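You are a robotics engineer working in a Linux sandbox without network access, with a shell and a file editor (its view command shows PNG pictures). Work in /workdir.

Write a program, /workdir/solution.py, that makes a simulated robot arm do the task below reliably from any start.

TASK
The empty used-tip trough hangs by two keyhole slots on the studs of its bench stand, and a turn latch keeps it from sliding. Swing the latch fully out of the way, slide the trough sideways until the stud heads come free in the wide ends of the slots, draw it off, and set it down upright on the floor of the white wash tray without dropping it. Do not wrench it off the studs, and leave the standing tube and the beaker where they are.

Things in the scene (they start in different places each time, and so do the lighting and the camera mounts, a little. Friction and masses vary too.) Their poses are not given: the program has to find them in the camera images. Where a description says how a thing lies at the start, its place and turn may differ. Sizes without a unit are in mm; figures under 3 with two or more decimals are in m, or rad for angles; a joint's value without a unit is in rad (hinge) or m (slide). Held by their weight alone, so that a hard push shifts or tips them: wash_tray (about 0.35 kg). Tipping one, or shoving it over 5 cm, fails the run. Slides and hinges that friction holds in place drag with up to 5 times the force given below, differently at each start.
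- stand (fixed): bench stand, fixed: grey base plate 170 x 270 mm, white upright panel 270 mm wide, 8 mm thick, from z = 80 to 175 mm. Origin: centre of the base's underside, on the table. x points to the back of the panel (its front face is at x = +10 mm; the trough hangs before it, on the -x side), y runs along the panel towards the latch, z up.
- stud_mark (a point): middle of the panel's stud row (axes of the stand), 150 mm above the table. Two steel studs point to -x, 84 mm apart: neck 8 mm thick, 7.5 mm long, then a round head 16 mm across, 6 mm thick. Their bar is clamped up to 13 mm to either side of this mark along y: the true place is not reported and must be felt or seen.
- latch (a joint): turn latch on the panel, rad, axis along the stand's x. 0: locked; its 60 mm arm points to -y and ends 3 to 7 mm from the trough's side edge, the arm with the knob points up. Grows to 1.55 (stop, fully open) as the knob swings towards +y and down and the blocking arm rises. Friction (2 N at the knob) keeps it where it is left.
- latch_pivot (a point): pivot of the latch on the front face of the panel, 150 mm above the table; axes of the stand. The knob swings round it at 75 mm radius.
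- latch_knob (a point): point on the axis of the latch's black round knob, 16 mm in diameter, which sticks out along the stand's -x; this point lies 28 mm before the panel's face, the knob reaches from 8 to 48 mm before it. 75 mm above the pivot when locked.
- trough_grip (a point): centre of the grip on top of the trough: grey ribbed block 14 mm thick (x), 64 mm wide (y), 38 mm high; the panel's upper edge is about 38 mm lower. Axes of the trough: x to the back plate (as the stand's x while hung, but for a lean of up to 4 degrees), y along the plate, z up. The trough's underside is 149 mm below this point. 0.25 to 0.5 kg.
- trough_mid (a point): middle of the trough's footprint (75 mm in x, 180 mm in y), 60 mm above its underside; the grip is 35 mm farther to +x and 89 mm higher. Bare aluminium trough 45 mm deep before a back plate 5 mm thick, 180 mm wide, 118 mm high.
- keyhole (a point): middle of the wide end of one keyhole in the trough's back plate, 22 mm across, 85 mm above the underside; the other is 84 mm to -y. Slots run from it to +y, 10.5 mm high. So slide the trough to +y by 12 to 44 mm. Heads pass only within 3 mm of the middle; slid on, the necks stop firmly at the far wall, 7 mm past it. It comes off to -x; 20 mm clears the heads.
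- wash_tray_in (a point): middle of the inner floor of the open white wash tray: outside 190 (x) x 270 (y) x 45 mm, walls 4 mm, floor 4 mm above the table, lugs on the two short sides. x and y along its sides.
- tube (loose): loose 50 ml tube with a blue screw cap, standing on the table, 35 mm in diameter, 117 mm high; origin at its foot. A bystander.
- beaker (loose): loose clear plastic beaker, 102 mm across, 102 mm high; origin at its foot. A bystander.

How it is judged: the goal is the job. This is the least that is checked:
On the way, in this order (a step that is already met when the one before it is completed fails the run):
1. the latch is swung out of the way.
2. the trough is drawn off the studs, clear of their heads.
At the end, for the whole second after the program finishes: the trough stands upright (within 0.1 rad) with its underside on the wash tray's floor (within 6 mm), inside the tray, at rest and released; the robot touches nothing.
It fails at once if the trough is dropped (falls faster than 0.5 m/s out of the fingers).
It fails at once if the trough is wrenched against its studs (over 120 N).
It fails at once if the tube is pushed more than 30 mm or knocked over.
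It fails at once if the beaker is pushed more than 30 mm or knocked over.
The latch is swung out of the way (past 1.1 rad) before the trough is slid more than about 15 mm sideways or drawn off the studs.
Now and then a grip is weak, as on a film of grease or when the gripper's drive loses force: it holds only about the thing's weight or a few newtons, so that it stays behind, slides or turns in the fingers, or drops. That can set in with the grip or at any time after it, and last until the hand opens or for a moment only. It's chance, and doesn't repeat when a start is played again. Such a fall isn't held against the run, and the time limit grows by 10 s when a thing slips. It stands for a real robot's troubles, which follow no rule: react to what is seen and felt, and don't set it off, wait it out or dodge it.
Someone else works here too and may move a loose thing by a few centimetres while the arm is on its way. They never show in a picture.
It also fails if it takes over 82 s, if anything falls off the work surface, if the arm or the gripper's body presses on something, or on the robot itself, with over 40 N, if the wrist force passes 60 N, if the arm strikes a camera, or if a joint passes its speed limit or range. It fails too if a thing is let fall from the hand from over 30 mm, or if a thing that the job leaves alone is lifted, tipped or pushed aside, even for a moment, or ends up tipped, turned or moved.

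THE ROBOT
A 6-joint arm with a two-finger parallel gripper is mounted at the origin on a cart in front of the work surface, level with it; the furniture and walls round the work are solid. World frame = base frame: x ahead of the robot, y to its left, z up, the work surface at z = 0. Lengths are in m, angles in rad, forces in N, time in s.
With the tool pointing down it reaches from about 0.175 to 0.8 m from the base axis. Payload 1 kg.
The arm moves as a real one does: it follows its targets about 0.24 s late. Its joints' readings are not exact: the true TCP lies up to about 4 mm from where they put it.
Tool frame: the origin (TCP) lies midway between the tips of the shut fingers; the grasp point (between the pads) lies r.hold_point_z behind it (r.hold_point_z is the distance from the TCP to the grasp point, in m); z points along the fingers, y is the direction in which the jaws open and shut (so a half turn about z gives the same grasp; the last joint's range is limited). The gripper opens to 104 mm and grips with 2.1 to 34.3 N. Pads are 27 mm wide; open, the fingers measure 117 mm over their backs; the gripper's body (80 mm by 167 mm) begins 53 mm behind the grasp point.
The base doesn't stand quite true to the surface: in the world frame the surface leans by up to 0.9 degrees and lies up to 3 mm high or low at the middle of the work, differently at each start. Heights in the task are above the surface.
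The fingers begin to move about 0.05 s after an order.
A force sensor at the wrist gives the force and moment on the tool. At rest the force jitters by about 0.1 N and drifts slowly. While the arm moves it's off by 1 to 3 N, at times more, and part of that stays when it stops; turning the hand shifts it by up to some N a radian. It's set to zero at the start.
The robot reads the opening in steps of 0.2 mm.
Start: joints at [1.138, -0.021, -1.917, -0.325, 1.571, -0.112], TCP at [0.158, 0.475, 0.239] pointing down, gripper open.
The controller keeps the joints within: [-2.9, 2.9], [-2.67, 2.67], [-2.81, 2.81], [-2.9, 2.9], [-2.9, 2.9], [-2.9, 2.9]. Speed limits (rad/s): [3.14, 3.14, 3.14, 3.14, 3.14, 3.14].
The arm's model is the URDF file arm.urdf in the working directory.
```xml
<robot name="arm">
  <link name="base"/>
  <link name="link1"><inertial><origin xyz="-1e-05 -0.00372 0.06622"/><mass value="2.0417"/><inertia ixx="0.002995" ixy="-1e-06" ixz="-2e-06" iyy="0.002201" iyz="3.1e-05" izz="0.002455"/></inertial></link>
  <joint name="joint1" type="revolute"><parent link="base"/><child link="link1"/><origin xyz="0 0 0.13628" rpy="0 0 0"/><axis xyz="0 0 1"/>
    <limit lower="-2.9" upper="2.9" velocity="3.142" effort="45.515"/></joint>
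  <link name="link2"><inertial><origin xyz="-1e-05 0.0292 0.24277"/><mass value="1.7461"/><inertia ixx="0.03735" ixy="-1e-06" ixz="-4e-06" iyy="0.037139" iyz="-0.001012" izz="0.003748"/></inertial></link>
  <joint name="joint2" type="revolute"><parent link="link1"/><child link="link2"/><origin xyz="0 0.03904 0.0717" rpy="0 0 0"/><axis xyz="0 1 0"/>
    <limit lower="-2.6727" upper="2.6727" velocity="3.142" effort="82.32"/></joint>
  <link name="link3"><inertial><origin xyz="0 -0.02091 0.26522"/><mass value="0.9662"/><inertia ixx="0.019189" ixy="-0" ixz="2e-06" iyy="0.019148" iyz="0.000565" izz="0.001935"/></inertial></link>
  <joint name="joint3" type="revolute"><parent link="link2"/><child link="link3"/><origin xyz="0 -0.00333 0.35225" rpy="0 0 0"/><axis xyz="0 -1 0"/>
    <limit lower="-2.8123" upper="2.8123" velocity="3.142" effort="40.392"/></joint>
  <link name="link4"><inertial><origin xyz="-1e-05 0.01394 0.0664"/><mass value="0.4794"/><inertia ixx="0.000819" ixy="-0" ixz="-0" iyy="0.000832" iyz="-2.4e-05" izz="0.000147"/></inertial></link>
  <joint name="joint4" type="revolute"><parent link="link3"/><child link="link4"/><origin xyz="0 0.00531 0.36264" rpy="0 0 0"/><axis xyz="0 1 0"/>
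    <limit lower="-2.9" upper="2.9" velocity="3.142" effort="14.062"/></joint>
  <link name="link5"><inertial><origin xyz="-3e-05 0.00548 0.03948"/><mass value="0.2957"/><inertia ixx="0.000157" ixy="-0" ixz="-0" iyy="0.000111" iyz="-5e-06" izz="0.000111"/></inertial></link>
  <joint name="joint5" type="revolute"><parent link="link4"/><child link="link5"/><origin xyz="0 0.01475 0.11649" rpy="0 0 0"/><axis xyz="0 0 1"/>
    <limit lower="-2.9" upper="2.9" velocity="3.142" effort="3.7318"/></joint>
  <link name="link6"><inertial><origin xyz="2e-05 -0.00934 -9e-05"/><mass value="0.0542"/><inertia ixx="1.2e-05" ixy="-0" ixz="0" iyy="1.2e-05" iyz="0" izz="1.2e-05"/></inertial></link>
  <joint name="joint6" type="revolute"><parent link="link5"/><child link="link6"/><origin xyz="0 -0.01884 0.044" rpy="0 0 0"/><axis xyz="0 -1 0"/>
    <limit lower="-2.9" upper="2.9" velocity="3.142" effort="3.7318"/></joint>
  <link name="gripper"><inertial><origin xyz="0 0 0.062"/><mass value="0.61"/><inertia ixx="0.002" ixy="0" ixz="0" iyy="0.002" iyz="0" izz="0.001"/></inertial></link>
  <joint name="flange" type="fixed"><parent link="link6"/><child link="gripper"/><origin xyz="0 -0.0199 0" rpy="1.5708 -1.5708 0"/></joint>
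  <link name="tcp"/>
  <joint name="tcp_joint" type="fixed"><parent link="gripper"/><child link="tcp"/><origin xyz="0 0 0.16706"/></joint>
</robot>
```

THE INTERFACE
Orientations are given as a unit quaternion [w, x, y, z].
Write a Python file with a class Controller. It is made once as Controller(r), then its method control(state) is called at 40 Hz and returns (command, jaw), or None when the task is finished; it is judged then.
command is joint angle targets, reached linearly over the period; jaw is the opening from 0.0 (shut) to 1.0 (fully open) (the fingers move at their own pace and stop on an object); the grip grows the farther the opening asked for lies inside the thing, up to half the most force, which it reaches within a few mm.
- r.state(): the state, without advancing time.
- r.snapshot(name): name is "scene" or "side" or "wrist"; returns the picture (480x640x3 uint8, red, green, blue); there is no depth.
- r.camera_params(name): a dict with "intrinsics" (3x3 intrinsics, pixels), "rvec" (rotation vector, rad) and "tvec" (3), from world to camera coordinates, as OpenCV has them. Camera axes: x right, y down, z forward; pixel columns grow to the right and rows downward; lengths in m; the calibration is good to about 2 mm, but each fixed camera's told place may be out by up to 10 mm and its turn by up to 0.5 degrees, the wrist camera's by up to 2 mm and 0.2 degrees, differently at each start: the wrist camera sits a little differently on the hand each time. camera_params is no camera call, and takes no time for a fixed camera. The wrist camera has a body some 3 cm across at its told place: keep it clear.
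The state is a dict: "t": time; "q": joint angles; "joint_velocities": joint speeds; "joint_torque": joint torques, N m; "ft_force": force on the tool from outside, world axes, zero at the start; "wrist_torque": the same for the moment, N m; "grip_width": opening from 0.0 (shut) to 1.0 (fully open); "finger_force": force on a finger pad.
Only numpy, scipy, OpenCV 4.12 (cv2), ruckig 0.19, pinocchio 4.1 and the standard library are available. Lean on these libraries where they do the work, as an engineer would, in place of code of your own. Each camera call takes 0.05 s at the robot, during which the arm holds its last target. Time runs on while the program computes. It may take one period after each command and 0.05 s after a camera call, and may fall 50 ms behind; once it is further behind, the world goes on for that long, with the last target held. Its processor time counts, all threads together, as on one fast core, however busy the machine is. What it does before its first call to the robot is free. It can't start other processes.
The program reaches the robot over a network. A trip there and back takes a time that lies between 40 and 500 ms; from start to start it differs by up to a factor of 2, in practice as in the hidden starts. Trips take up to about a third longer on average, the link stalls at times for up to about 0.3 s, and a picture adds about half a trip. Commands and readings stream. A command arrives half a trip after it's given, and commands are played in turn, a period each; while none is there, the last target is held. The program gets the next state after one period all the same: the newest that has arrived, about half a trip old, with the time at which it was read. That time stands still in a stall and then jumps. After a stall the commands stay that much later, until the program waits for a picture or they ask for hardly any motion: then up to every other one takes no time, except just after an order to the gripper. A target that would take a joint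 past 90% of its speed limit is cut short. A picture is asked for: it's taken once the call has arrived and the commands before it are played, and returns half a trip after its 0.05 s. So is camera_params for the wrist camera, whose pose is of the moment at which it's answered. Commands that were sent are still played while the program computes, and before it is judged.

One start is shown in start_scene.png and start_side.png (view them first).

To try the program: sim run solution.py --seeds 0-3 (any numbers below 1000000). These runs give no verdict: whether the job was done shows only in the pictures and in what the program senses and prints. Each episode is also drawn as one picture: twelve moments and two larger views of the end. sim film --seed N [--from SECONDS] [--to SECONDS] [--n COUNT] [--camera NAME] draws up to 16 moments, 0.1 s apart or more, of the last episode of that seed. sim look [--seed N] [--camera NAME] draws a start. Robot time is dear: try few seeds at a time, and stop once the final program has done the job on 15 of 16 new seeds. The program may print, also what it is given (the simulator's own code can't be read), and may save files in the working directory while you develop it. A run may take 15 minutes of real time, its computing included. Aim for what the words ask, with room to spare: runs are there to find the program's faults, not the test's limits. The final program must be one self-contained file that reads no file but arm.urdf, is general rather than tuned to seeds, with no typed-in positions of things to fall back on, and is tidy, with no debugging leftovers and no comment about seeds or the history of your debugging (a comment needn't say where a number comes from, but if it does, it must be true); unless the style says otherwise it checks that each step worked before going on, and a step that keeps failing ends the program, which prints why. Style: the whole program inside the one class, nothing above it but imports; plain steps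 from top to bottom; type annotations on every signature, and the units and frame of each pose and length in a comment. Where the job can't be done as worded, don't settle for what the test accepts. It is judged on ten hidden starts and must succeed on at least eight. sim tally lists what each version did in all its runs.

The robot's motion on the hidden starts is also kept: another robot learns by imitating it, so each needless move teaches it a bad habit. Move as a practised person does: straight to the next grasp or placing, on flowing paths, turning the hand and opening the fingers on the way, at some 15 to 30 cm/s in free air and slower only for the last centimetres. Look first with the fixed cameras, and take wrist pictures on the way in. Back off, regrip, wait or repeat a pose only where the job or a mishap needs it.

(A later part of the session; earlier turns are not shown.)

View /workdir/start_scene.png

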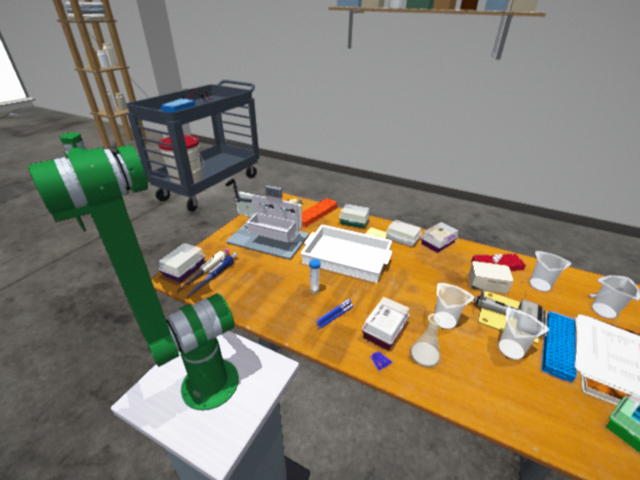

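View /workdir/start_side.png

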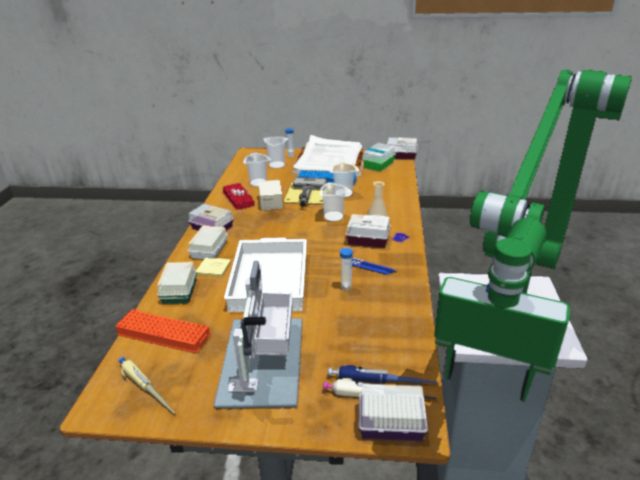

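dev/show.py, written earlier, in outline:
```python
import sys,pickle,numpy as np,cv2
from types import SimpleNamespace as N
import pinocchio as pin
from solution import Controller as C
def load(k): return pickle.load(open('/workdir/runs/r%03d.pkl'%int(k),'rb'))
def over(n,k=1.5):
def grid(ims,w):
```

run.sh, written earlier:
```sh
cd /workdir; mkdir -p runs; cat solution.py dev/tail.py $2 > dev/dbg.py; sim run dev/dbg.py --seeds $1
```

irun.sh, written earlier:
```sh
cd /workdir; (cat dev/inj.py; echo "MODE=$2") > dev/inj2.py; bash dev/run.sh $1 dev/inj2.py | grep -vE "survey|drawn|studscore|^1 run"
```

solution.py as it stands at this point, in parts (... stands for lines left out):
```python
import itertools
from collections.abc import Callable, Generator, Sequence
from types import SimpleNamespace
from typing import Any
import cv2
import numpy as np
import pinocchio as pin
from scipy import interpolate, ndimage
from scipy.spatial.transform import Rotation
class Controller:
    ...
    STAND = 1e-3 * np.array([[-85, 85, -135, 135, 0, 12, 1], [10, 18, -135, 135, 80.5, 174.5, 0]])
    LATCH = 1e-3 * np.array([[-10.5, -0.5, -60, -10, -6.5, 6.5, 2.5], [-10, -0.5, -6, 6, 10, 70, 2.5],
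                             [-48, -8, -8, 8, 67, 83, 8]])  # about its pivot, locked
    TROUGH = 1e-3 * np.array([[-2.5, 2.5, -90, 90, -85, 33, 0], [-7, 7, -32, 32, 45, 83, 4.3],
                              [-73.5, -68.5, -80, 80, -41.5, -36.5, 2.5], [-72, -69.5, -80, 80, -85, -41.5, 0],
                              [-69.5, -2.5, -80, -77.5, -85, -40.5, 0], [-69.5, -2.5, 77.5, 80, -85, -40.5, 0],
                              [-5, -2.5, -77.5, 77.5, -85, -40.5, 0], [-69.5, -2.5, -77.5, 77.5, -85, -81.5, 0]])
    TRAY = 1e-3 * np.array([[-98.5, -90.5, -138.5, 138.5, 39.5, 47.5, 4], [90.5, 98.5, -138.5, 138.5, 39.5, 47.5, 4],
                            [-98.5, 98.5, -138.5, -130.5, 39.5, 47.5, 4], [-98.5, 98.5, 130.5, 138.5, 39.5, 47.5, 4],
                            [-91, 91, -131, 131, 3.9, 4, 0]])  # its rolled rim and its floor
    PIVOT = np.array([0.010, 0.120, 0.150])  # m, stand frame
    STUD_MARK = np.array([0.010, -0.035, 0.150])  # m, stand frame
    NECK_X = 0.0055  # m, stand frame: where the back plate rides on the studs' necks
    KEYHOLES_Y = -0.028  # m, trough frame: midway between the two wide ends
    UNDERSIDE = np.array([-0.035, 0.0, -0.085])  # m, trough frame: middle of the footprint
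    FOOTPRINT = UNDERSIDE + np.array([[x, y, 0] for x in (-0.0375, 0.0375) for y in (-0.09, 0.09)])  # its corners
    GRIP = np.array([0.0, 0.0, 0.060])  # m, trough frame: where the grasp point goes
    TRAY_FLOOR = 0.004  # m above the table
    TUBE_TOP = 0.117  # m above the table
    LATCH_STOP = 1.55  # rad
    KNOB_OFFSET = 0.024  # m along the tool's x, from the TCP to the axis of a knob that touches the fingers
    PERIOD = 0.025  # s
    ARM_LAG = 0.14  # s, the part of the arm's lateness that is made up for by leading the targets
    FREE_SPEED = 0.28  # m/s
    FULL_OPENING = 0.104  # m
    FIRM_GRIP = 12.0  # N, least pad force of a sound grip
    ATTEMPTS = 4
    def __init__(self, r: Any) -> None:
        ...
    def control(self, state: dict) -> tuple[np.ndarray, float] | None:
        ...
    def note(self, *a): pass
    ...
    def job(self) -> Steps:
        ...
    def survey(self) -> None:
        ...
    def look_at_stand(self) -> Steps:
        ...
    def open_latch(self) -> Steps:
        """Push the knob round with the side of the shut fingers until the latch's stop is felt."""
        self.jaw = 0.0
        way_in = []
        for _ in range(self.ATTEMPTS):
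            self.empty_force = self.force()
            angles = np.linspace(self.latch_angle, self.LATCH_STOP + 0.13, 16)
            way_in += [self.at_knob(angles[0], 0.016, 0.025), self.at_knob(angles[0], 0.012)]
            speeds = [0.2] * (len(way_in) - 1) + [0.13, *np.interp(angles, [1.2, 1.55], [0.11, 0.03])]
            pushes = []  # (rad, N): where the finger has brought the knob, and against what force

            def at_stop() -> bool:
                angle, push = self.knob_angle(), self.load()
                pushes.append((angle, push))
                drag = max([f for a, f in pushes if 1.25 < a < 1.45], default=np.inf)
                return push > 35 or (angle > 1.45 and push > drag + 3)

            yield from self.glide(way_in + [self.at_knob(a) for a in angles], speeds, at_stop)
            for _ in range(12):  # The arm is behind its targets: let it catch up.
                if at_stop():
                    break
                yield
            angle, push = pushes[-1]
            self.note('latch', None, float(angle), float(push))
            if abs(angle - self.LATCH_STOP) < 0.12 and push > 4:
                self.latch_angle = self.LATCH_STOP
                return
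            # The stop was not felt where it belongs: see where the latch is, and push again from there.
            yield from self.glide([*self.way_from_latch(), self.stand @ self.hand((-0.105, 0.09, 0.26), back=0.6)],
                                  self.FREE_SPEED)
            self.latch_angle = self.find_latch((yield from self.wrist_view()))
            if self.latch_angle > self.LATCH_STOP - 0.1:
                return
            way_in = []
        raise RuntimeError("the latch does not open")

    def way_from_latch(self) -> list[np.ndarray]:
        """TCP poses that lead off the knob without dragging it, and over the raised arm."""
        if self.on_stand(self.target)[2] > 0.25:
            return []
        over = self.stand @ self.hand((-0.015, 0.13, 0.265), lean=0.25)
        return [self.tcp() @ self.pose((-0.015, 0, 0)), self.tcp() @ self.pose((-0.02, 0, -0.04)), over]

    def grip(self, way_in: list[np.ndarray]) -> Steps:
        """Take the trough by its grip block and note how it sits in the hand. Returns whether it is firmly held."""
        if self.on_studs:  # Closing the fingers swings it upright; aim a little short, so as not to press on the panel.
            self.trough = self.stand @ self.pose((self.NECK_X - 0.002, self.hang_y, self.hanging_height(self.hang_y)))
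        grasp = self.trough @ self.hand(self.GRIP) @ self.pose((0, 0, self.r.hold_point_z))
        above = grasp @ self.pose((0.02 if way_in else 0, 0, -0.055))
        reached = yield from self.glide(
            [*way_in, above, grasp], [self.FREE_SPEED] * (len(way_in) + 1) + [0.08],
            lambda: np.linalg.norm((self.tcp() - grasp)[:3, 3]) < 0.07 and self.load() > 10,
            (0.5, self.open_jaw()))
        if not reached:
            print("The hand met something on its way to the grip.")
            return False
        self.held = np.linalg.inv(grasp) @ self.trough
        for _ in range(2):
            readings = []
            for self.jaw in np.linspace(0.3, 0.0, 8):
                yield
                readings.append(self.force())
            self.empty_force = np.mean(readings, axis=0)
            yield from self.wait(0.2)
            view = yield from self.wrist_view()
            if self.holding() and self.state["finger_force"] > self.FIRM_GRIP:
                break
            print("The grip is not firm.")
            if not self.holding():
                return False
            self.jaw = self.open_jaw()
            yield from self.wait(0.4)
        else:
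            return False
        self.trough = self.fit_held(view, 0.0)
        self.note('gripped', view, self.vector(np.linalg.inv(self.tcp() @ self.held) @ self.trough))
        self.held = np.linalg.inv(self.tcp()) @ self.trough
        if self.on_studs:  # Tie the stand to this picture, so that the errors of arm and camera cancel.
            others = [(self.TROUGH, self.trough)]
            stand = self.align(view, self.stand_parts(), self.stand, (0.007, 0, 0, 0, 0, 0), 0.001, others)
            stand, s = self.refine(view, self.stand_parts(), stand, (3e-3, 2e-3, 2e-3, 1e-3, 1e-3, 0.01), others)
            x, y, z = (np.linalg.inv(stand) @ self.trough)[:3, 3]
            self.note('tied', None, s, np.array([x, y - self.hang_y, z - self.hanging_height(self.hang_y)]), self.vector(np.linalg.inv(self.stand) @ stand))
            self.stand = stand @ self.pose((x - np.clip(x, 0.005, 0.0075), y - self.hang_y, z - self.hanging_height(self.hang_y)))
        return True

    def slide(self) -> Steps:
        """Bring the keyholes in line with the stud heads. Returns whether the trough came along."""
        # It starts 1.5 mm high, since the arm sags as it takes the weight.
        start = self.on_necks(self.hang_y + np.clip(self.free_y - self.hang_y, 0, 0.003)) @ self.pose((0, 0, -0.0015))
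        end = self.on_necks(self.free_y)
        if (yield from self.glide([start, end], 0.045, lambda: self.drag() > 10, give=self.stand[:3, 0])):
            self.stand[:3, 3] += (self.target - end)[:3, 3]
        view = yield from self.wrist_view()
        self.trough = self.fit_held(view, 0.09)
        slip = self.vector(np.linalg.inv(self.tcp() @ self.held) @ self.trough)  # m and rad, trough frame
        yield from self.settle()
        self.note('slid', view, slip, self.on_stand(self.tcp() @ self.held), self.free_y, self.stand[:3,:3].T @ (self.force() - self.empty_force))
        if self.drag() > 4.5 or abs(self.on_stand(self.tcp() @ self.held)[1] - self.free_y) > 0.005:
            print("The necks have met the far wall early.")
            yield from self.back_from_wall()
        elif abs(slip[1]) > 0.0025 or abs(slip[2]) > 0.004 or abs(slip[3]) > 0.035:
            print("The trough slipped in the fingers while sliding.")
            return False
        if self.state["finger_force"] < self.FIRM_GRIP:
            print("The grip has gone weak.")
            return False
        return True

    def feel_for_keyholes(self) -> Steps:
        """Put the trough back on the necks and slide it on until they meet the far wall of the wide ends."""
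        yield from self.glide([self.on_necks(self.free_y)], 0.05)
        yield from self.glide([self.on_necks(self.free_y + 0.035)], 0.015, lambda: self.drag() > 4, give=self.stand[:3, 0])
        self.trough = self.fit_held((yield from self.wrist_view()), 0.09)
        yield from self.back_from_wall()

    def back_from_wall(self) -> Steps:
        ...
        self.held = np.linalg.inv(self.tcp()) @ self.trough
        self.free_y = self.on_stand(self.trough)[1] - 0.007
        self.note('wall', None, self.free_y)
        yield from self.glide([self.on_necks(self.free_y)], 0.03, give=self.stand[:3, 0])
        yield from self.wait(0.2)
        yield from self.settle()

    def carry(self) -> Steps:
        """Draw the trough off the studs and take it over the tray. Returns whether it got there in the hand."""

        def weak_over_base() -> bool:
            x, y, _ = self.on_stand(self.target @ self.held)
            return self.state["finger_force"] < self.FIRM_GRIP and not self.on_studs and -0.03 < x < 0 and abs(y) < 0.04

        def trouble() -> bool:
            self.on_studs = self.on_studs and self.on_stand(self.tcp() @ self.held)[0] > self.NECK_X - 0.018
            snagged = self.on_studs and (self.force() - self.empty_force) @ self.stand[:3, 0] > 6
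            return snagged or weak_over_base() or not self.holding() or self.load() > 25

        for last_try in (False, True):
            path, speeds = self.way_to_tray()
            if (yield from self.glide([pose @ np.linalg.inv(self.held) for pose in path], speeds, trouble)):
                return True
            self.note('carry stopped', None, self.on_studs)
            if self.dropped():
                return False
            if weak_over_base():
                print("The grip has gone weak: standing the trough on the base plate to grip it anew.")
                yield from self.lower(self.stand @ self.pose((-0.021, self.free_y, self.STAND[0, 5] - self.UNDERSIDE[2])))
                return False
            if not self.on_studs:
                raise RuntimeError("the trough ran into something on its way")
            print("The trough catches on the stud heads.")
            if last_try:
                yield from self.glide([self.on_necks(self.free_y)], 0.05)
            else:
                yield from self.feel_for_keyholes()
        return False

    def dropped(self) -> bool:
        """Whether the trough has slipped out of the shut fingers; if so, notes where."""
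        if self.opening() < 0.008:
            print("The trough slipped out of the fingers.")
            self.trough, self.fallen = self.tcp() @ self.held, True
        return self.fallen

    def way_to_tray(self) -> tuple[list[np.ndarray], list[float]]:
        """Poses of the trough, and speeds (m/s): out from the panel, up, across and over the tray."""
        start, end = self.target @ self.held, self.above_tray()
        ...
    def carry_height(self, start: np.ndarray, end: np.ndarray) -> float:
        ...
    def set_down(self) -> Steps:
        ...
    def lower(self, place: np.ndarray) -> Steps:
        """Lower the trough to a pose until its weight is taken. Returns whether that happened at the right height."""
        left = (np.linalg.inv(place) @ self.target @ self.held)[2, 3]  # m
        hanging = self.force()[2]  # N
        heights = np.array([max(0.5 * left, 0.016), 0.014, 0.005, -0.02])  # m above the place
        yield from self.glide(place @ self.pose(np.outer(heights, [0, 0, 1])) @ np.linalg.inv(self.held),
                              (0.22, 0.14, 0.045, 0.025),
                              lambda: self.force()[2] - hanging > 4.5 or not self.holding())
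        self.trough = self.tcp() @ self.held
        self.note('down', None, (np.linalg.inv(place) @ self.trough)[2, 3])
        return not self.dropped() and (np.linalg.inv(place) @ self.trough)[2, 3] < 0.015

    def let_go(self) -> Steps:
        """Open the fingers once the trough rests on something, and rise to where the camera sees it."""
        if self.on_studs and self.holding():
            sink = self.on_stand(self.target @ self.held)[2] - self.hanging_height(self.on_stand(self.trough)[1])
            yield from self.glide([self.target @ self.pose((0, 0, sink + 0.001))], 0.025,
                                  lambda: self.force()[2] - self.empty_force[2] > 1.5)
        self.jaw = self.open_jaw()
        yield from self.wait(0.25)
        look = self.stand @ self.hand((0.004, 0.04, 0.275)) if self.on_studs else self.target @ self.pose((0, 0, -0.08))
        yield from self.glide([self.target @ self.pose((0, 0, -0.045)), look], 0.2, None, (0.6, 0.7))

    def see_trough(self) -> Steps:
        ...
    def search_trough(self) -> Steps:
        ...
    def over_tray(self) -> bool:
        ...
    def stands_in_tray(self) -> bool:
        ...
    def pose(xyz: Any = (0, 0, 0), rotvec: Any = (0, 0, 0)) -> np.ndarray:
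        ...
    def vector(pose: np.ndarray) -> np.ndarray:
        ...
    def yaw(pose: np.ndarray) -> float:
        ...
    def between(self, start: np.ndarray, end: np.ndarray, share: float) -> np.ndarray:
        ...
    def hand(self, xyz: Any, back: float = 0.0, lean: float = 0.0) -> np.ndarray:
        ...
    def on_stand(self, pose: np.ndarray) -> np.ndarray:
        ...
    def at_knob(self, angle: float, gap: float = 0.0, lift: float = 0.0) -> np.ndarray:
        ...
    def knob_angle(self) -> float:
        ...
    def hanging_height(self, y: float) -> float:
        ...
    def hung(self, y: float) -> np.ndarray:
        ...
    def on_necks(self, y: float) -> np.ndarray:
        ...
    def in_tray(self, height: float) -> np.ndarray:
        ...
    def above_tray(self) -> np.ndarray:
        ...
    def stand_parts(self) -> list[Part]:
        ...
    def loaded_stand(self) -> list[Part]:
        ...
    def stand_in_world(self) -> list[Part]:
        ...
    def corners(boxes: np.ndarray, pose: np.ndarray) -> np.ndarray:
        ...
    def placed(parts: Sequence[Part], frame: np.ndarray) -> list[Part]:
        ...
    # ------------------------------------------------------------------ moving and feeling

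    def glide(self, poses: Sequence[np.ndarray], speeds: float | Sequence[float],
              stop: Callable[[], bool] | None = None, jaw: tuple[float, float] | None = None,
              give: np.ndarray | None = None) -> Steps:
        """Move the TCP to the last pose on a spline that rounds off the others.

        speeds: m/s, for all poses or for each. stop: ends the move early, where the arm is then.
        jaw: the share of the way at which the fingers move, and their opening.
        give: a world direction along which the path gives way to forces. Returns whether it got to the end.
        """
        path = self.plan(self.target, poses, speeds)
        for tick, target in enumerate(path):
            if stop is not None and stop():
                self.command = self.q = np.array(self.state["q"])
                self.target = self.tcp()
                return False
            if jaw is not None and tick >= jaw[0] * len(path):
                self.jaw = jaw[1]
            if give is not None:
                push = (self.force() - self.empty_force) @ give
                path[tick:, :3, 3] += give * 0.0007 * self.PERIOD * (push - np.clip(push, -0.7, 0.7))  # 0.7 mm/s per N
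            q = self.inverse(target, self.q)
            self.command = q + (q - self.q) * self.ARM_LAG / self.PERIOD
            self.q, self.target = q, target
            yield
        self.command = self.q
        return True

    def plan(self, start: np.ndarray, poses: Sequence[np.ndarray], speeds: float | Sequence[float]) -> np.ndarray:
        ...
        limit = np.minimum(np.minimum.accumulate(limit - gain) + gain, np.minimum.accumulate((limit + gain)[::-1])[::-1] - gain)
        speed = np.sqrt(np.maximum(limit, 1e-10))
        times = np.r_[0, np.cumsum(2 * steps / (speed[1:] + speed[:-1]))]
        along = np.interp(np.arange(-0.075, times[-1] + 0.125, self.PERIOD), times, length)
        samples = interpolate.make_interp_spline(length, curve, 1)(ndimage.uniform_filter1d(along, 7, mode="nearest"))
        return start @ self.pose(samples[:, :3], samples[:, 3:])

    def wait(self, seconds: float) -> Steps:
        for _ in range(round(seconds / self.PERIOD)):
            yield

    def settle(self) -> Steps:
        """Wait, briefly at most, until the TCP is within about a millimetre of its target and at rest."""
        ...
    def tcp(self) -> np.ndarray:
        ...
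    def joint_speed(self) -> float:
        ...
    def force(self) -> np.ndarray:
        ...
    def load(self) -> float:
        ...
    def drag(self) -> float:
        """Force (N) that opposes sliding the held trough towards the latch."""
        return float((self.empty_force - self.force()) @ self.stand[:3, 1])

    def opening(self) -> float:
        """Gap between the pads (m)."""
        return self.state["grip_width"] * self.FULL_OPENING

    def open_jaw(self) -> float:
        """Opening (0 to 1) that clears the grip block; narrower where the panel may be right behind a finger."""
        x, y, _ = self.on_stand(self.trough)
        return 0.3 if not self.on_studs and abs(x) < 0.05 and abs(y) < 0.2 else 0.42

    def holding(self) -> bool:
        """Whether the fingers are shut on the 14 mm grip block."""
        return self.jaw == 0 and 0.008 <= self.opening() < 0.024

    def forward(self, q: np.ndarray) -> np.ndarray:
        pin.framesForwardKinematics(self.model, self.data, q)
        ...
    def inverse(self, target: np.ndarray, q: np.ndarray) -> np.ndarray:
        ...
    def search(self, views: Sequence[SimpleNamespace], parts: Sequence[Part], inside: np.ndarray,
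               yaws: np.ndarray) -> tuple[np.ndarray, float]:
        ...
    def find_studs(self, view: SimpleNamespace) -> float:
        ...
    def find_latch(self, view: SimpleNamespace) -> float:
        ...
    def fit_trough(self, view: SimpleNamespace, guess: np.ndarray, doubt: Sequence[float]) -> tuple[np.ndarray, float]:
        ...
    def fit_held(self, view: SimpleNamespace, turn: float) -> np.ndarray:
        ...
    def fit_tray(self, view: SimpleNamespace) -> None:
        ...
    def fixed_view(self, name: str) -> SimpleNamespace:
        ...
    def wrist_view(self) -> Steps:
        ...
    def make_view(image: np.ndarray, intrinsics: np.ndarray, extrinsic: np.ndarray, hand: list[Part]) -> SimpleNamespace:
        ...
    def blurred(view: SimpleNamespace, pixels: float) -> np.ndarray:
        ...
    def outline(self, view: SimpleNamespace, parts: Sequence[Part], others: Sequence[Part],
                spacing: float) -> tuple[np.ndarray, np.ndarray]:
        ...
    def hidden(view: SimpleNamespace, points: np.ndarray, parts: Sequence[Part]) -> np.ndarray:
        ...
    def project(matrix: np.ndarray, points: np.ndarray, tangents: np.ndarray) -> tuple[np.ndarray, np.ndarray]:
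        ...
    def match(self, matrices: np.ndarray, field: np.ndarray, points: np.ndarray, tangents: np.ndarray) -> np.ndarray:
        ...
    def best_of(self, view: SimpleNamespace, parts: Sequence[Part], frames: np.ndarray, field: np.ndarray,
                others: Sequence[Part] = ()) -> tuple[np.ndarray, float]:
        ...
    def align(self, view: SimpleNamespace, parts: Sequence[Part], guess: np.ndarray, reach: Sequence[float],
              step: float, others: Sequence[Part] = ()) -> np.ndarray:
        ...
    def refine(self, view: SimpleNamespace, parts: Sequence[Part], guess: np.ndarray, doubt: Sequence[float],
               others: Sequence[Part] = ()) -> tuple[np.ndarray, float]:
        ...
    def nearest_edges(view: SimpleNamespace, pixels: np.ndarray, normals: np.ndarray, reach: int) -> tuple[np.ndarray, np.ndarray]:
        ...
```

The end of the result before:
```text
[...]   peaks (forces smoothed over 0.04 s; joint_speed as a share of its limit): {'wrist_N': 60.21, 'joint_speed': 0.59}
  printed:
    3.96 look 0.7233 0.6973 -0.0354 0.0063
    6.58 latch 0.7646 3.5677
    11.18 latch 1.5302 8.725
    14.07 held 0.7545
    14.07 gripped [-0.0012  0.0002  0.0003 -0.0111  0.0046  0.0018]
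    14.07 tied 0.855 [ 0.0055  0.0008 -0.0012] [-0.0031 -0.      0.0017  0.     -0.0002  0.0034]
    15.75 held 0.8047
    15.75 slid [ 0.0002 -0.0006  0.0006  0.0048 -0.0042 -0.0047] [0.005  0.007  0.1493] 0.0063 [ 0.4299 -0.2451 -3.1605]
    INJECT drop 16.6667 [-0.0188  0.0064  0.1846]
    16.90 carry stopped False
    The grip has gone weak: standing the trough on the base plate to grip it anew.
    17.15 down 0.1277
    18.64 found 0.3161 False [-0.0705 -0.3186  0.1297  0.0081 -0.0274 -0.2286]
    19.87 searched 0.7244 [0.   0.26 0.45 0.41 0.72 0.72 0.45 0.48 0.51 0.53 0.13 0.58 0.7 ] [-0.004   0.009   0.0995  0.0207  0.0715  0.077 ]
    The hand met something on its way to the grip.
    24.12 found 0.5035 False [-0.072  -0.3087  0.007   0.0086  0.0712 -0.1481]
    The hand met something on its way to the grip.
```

```bash
cd /workdir; python3 - <<'E'
exec(open('dev/ed.py').read())
sec("    def carry(","    def dropped",'''    def carry(self) -> Steps:
        """Draw the trough off the studs and take it over the tray. Returns whether it got there in the hand."""
        weak = False

        def trouble() -> bool:
            nonlocal weak
            self.on_studs = self.on_studs and self.on_stand(self.tcp() @ self.held)[0] > self.NECK_X - 0.018
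            x, y, _ = self.on_stand(self.target @ self.held)
            over_base = not self.on_studs and -0.03 < x < 0 and abs(y - self.free_y) < 0.005
            weak = over_base and self.state["finger_force"] < self.FIRM_GRIP  # Farther on, the tray is the best place.
            snagged = self.on_studs and (self.force() - self.empty_force) @ self.stand[:3, 0] > 6
            return weak or snagged or not self.holding() or self.load() > 25

        for last_try in (False, True):
            path, speeds = self.way_to_tray()
            if (yield from self.glide([pose @ np.linalg.inv(self.held) for pose in path], speeds, trouble)):
                return True
            self.note('carry stopped', None, self.on_studs)
            if self.dropped():
                return False
            if weak:
                print("The grip has gone weak: standing the trough on the base plate to grip it anew.")
                yield from self.settle()
                base = self.stand @ self.pose((-0.025, self.free_y, self.STAND[0, 5] - self.UNDERSIDE[2]))
                if (yield from self.lower(base)) or self.fallen:
                    return False
            self.ease_off()
            if not self.on_studs:
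                raise RuntimeError("the trough ran into something on its way")
            print("The trough catches on the stud heads.")
            if last_try:
                yield from self.glide([self.on_necks(self.free_y)], 0.05)
            else:
                yield from self.feel_for_keyholes()
        return False

''')
rep('''                self.command = self.q = np.array(self.state["q"])
                self.target = self.tcp()
                return False
''','''                self.q, self.target = self.command, self.forward(self.command)
                return False
''')
rep("stop: ends the move early, where the arm is then.","stop: ends the move early.")
rep('''    def wait(self''','''    def ease_off(self) -> None:
        """Take the targets back to where the arm is, so that it stops pressing on what it has met."""
        self.command = self.q = np.array(self.state["q"])
        self.target = self.tcp()

    def wait(self''')
rep("            angle, push = pushes[-1]\n","            self.ease_off()\n            angle, push = pushes[-1]\n")
rep("[self.tcp() @ self.pose((-0.015, 0, 0)), self.tcp() @ self.pose((-0.02, 0, -0.04)), over]","[self.target @ self.pose((-0.015, 0, 0)), self.target @ self.pose((-0.02, 0, -0.04)), over]")
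sec("        grasp = self.trough @ self.hand(self.GRIP)","        self.held = np.linalg.inv(grasp)",'''        spots = [self.GRIP]  # m, trough frame
        if self.by_panel():  # The rear finger must pass between the stud heads.
            spots = [self.GRIP + [0, y, 0] for y in (-0.015, 0.015)]
        studs = self.free_y + self.KEYHOLES_Y + np.array([-0.042, 0.042])  # m, y in the stand frame
        spot = max(spots, key=lambda p: np.abs(self.on_stand(self.trough @ self.pose(p))[1] - studs).min())
        grasp = self.trough @ self.hand(spot) @ self.pose((0, 0, self.r.hold_point_z))
        if self.on_studs:
            path = [*way_in, grasp @ self.pose((0.02 if way_in else 0, 0, -0.055)), grasp]
            speeds = [self.FREE_SPEED] * (len(path) - 1) + [0.08]
        else:  # It may stand close to other things: feel the way down.
            path, speeds = [grasp @ self.pose((0, 0, -h)) for h in (0.08, 0.055, 0.04, 0)], [0.2, 0.1, 0.035, 0.035]
        bumped = lambda: np.linalg.norm((self.tcp() - grasp)[:3, 3]) < 0.06 and self.load() > 8
        if not (yield from self.glide(path, speeds, bumped, (0.5 if way_in else 0.0, self.open_jaw()))):
            print("The hand met something on its way to the grip.")
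            self.ease_off()
            return False
''')
rep('''        bumped = lambda: np.linalg.norm((self.tcp() - grasp)[:3, 3]) < 0.06 and self.load() > 8
''','''
        def bumped() -> bool:
            return np.linalg.norm((self.tcp() - grasp)[:3, 3]) < 0.06 and self.load() > 8

''')
sec("    def open_jaw","    def holding",'''    def by_panel(self) -> bool:
        """Whether the trough stands on the base plate, with little room for a finger behind its grip."""
        x, y, _ = self.on_stand(self.trough @ self.pose(self.GRIP))
        return not self.on_studs and abs(x) < 0.04 and abs(y) < 0.16

    def open_jaw(self) -> float:
        """Opening (0 to 1) that clears the grip block."""
        return 0.25 if self.by_panel() else 0.42

''')
rep('''            self.stand[:3, 3] += (self.target - end)[:3, 3]
''','''            self.stand[:3, 3] += (self.target - end)[:3, 3]  # what the hand has given way
        else:
            self.ease_off()
''')
rep('''lambda: self.drag() > 4, give=self.stand[:3, 0])
''','''lambda: self.drag() > 4, give=self.stand[:3, 0])
        self.ease_off()
''')
rep('''> 4.5 or not self.holding())
''','''> 4.5 or not self.holding())
        self.ease_off()
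''')
rep("        hanging = self.force()[2]  # N\n","        hanging = min(self.force()[2], self.empty_force[2] - 2)  # N, the reading with the trough's weight on it\n")
rep("        hanging = min(self.force()[2], self.empty_force[2] - 2)  # N, the reading with the trough's weight on it\n","        hanging = self.force()[2]  # N, the reading with the trough's weight on it\n")
rep("self.jaw = self.open_jaw()\n            yield from self.wait(0.4)","self.jaw = self.open_jaw()\n            yield from self.wait(0.4)")
rep("for self.jaw in np.linspace(0.3, 0.0, 8):\n                yield","for jaw in np.linspace(0.22, 0.0, 8):\n                self.jaw = jaw\n                yield")
save()
E
bash dev/irun.sh 15 "dict(weak=40)";  bash dev/irun.sh 19 "dict(drop=36)"; bash dev/irun.sh 23 "dict(drop=110)"
```

```text
seed 15: ran (27.17 s, 0.79 s of it while the program computed)
  peaks (forces smoothed over 0.04 s; joint_speed as a share of its limit): {'wrist_N': 28.22, 'joint_speed': 0.42}
  printed:
    3.12 look 0.6876 0.7222 -0.0342 -0.0022
    6.82 latch 1.5184 7.1621
    9.93 held 0.8036
    9.93 gripped [-0.0011 -0.0009  0.0016  0.0016 -0.0127  0.002 ]
    9.93 tied 0.8414 [ 0.0037 -0.0003  0.001 ] [-0.0012  0.0001  0.001   0.     -0.0002  0.005 ]
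    11.30 held 0.8327
    11.49 slid [-0.0001 -0.      0.0011  0.0039  0.     -0.002 ] [ 0.0046 -0.0015  0.1494] -0.0022 [-0.0973 -0.1993 -4.693 ]
    12.50 carry stopped False
    The grip has gone weak: standing the trough on the base plate to grip it anew.
    14.70 down 0.0022
    16.17 found 0.8637 False [-0.0923  0.3498  0.0119  0.0041  0.0075 -0.0827]
    19.05 held 0.9122
    19.05 gripped [-0.0019  0.0003  0.0014  0.0096 -0.0022 -0.0033]
    22.55 held 0.9004
    22.55 above [ 0.     -0.      0.0002  0.0003 -0.0011  0.0013]
    22.55 tray 0.9222 [ 0.0068  0.0075  0.0023  0.0053 -0.001   0.0505]
    24.29 down -0.0023
    25.73 tray 0.9332 [ 0.0002 -0.0008  0.      0.004  -0.0012  0.0037]
    25.73 found 0.8419 False [ 0.0024  0.0015 -0.0023 -0.0013  0.0008  0.0007]
    The trough stands in the wash tray.
    saved 29
seed 19: ran (28.73 s, 2.94 s of it while the program computed)
  peaks (forces smoothed over 0.04 s; joint_speed as a share of its limit): {'wrist_N': 16.68, 'joint_speed': 0.39}
  printed:
    4.02 look 0.709 0.6949 -0.0353 0.0015
    7.50 latch 1.5364 7.3093
    10.32 held 0.8019
    10.32 gripped [-0.0011 -0.0004  0.0015 -0.0019  0.0005 -0.0011]
    10.32 tied 0.8335 [ 0.0056  0.0002 -0.    ] [-0.0032 -0.0001  0.0016  0.     -0.0003  0.0031]
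    11.68 held 0.8423
    11.82 slid [ 0.0001 -0.0003  0.0011  0.0047 -0.0042 -0.0002] [0.0051 0.0028 0.1494] 0.0015 [ 0.1714 -0.2885 -3.6216]
    INJECT drop 12.7 [-0.0189  0.0016  0.1761]
    12.97 carry stopped False
    The grip has gone weak: standing the trough on the base plate to grip it anew.
    13.67 down 0.1621
    The trough slipped out of the fingers.
    14.94 searched 0.8358 [0.   0.28 0.58 0.55 0.53 0.55 0.84 0.61 0.45 0.47 0.56 0.36 0.71] [-0.0028  0.0367  0.0995 -0.0533 -0.0076  0.1255]
    20.25 held 0.6076
    20.25 held 0.6609
    20.25 gripped [-0.0022 -0.0023  0.0044  0.0234 -0.0286  0.0083]
    23.82 held 0.6341
    23.82 held 0.6841
    23.82 above [ 0.0003  0.0006  0.0001 -0.0047  0.0005  0.0049]
    23.82 tray 0.8963 [ 0.0005 -0.007   0.0079  0.0047 -0.0026  0.0125]
    25.80 down 0.0033
    27.31 tray 0.926 [-0.0002  0.0001 -0.      0.0064 -0.003  -0.0015]
    27.31 found 0.8284 False [-0.0013 -0.0032 -0.0016  0.0005 -0.0005 -0.0143]
    The trough stands in the wash tray.
    saved 30
seed 23: ran (19.27 s, 2.08 s of it while the program computed)
  peaks (forces smoothed over 0.04 s; joint_speed as a share of its limit): {'wrist_N': 15.52, 'joint_speed': 0.42}
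  printed:
    3.32 look 0.7468 0.7141 -0.0342 -0.0092
    7.28 latch 1.6454 10.6204
    10.32 held 0.8601
    10.32 gripped [ 0.0008 -0.0008  0.0017 -0.0056 -0.0136 -0.0017]
    10.32 tied 0.513 [0.0036 0.0003 0.0002] [ 0.0005 -0.0005  0.0015 -0.     -0.0004  0.0079]
    11.46 held 0.8989
    11.63 slid [ 0.     -0.      0.0003 -0.004  -0.0024 -0.0003] [ 0.0054 -0.0105  0.1495] -0.0092 [ 0.4055 -1.1633 -4.1631]
    INJECT drop 14.3583 [ 0.1212 -0.3222  0.2739]
    The trough slipped out of the fingers.
    16.59 searched 0.5654 [0.   0.31 0.33 0.5  0.46 0.33 0.34 0.55 0.22 0.35 0.57 0.48 0.26] [-0.1188 -0.0086  0.1073  0.2846  0.2354  0.0204]
    Giving up: the fallen trough is not to be seen standing with its grip up.
    saved 31
```

View /workdir/pics/part_0_14.png

```bash
cd /workdir; python3 - <<'E'
import sys;sys.path.insert(0,'dev')
from show import *
ims=[]
for k in (31,30,28):
    log,notes,*_=load(k);ims+=[over(n,1.) for n in notes if n['name']=='searched']
grid(ims,3)
for k in list(range(15,27)):print(k,sum(n['name']=='snap wrist' for n in load(k)[1]),end='; ')
E
```

View /workdir/pics/s.png

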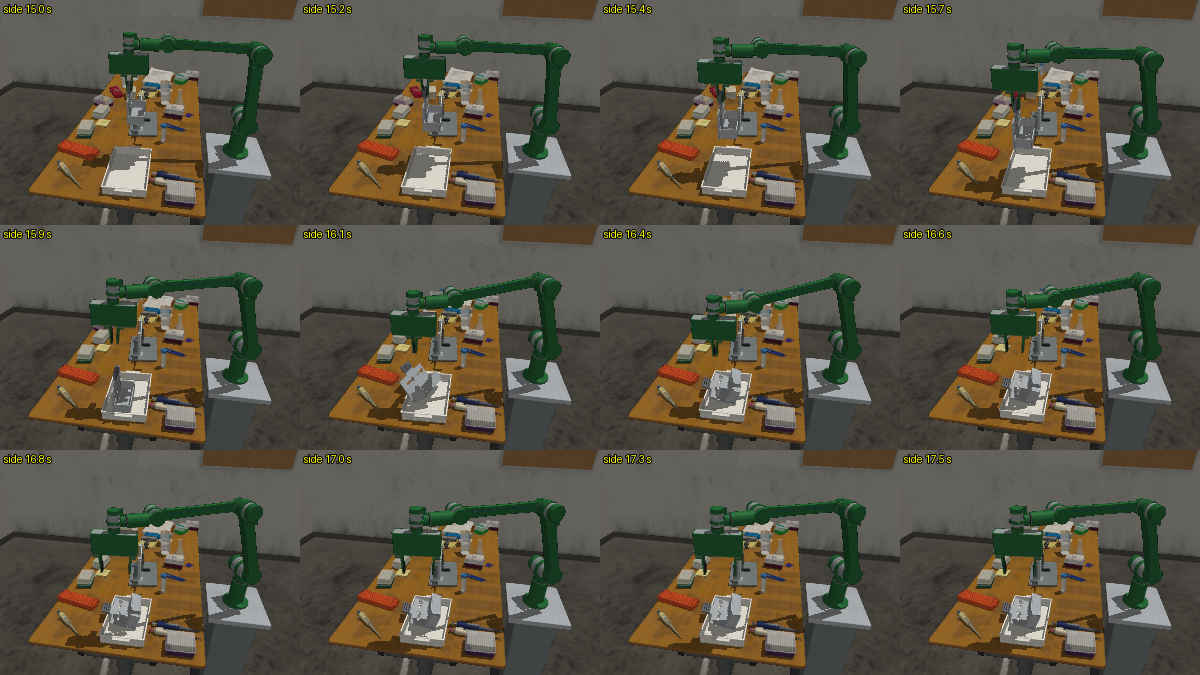

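```text
15 5; 16 5; 17 6; 18 5; 19 6; 20 5; 21 5; 22 5; 23 1; 24 5; 25 5; 26 5;
```

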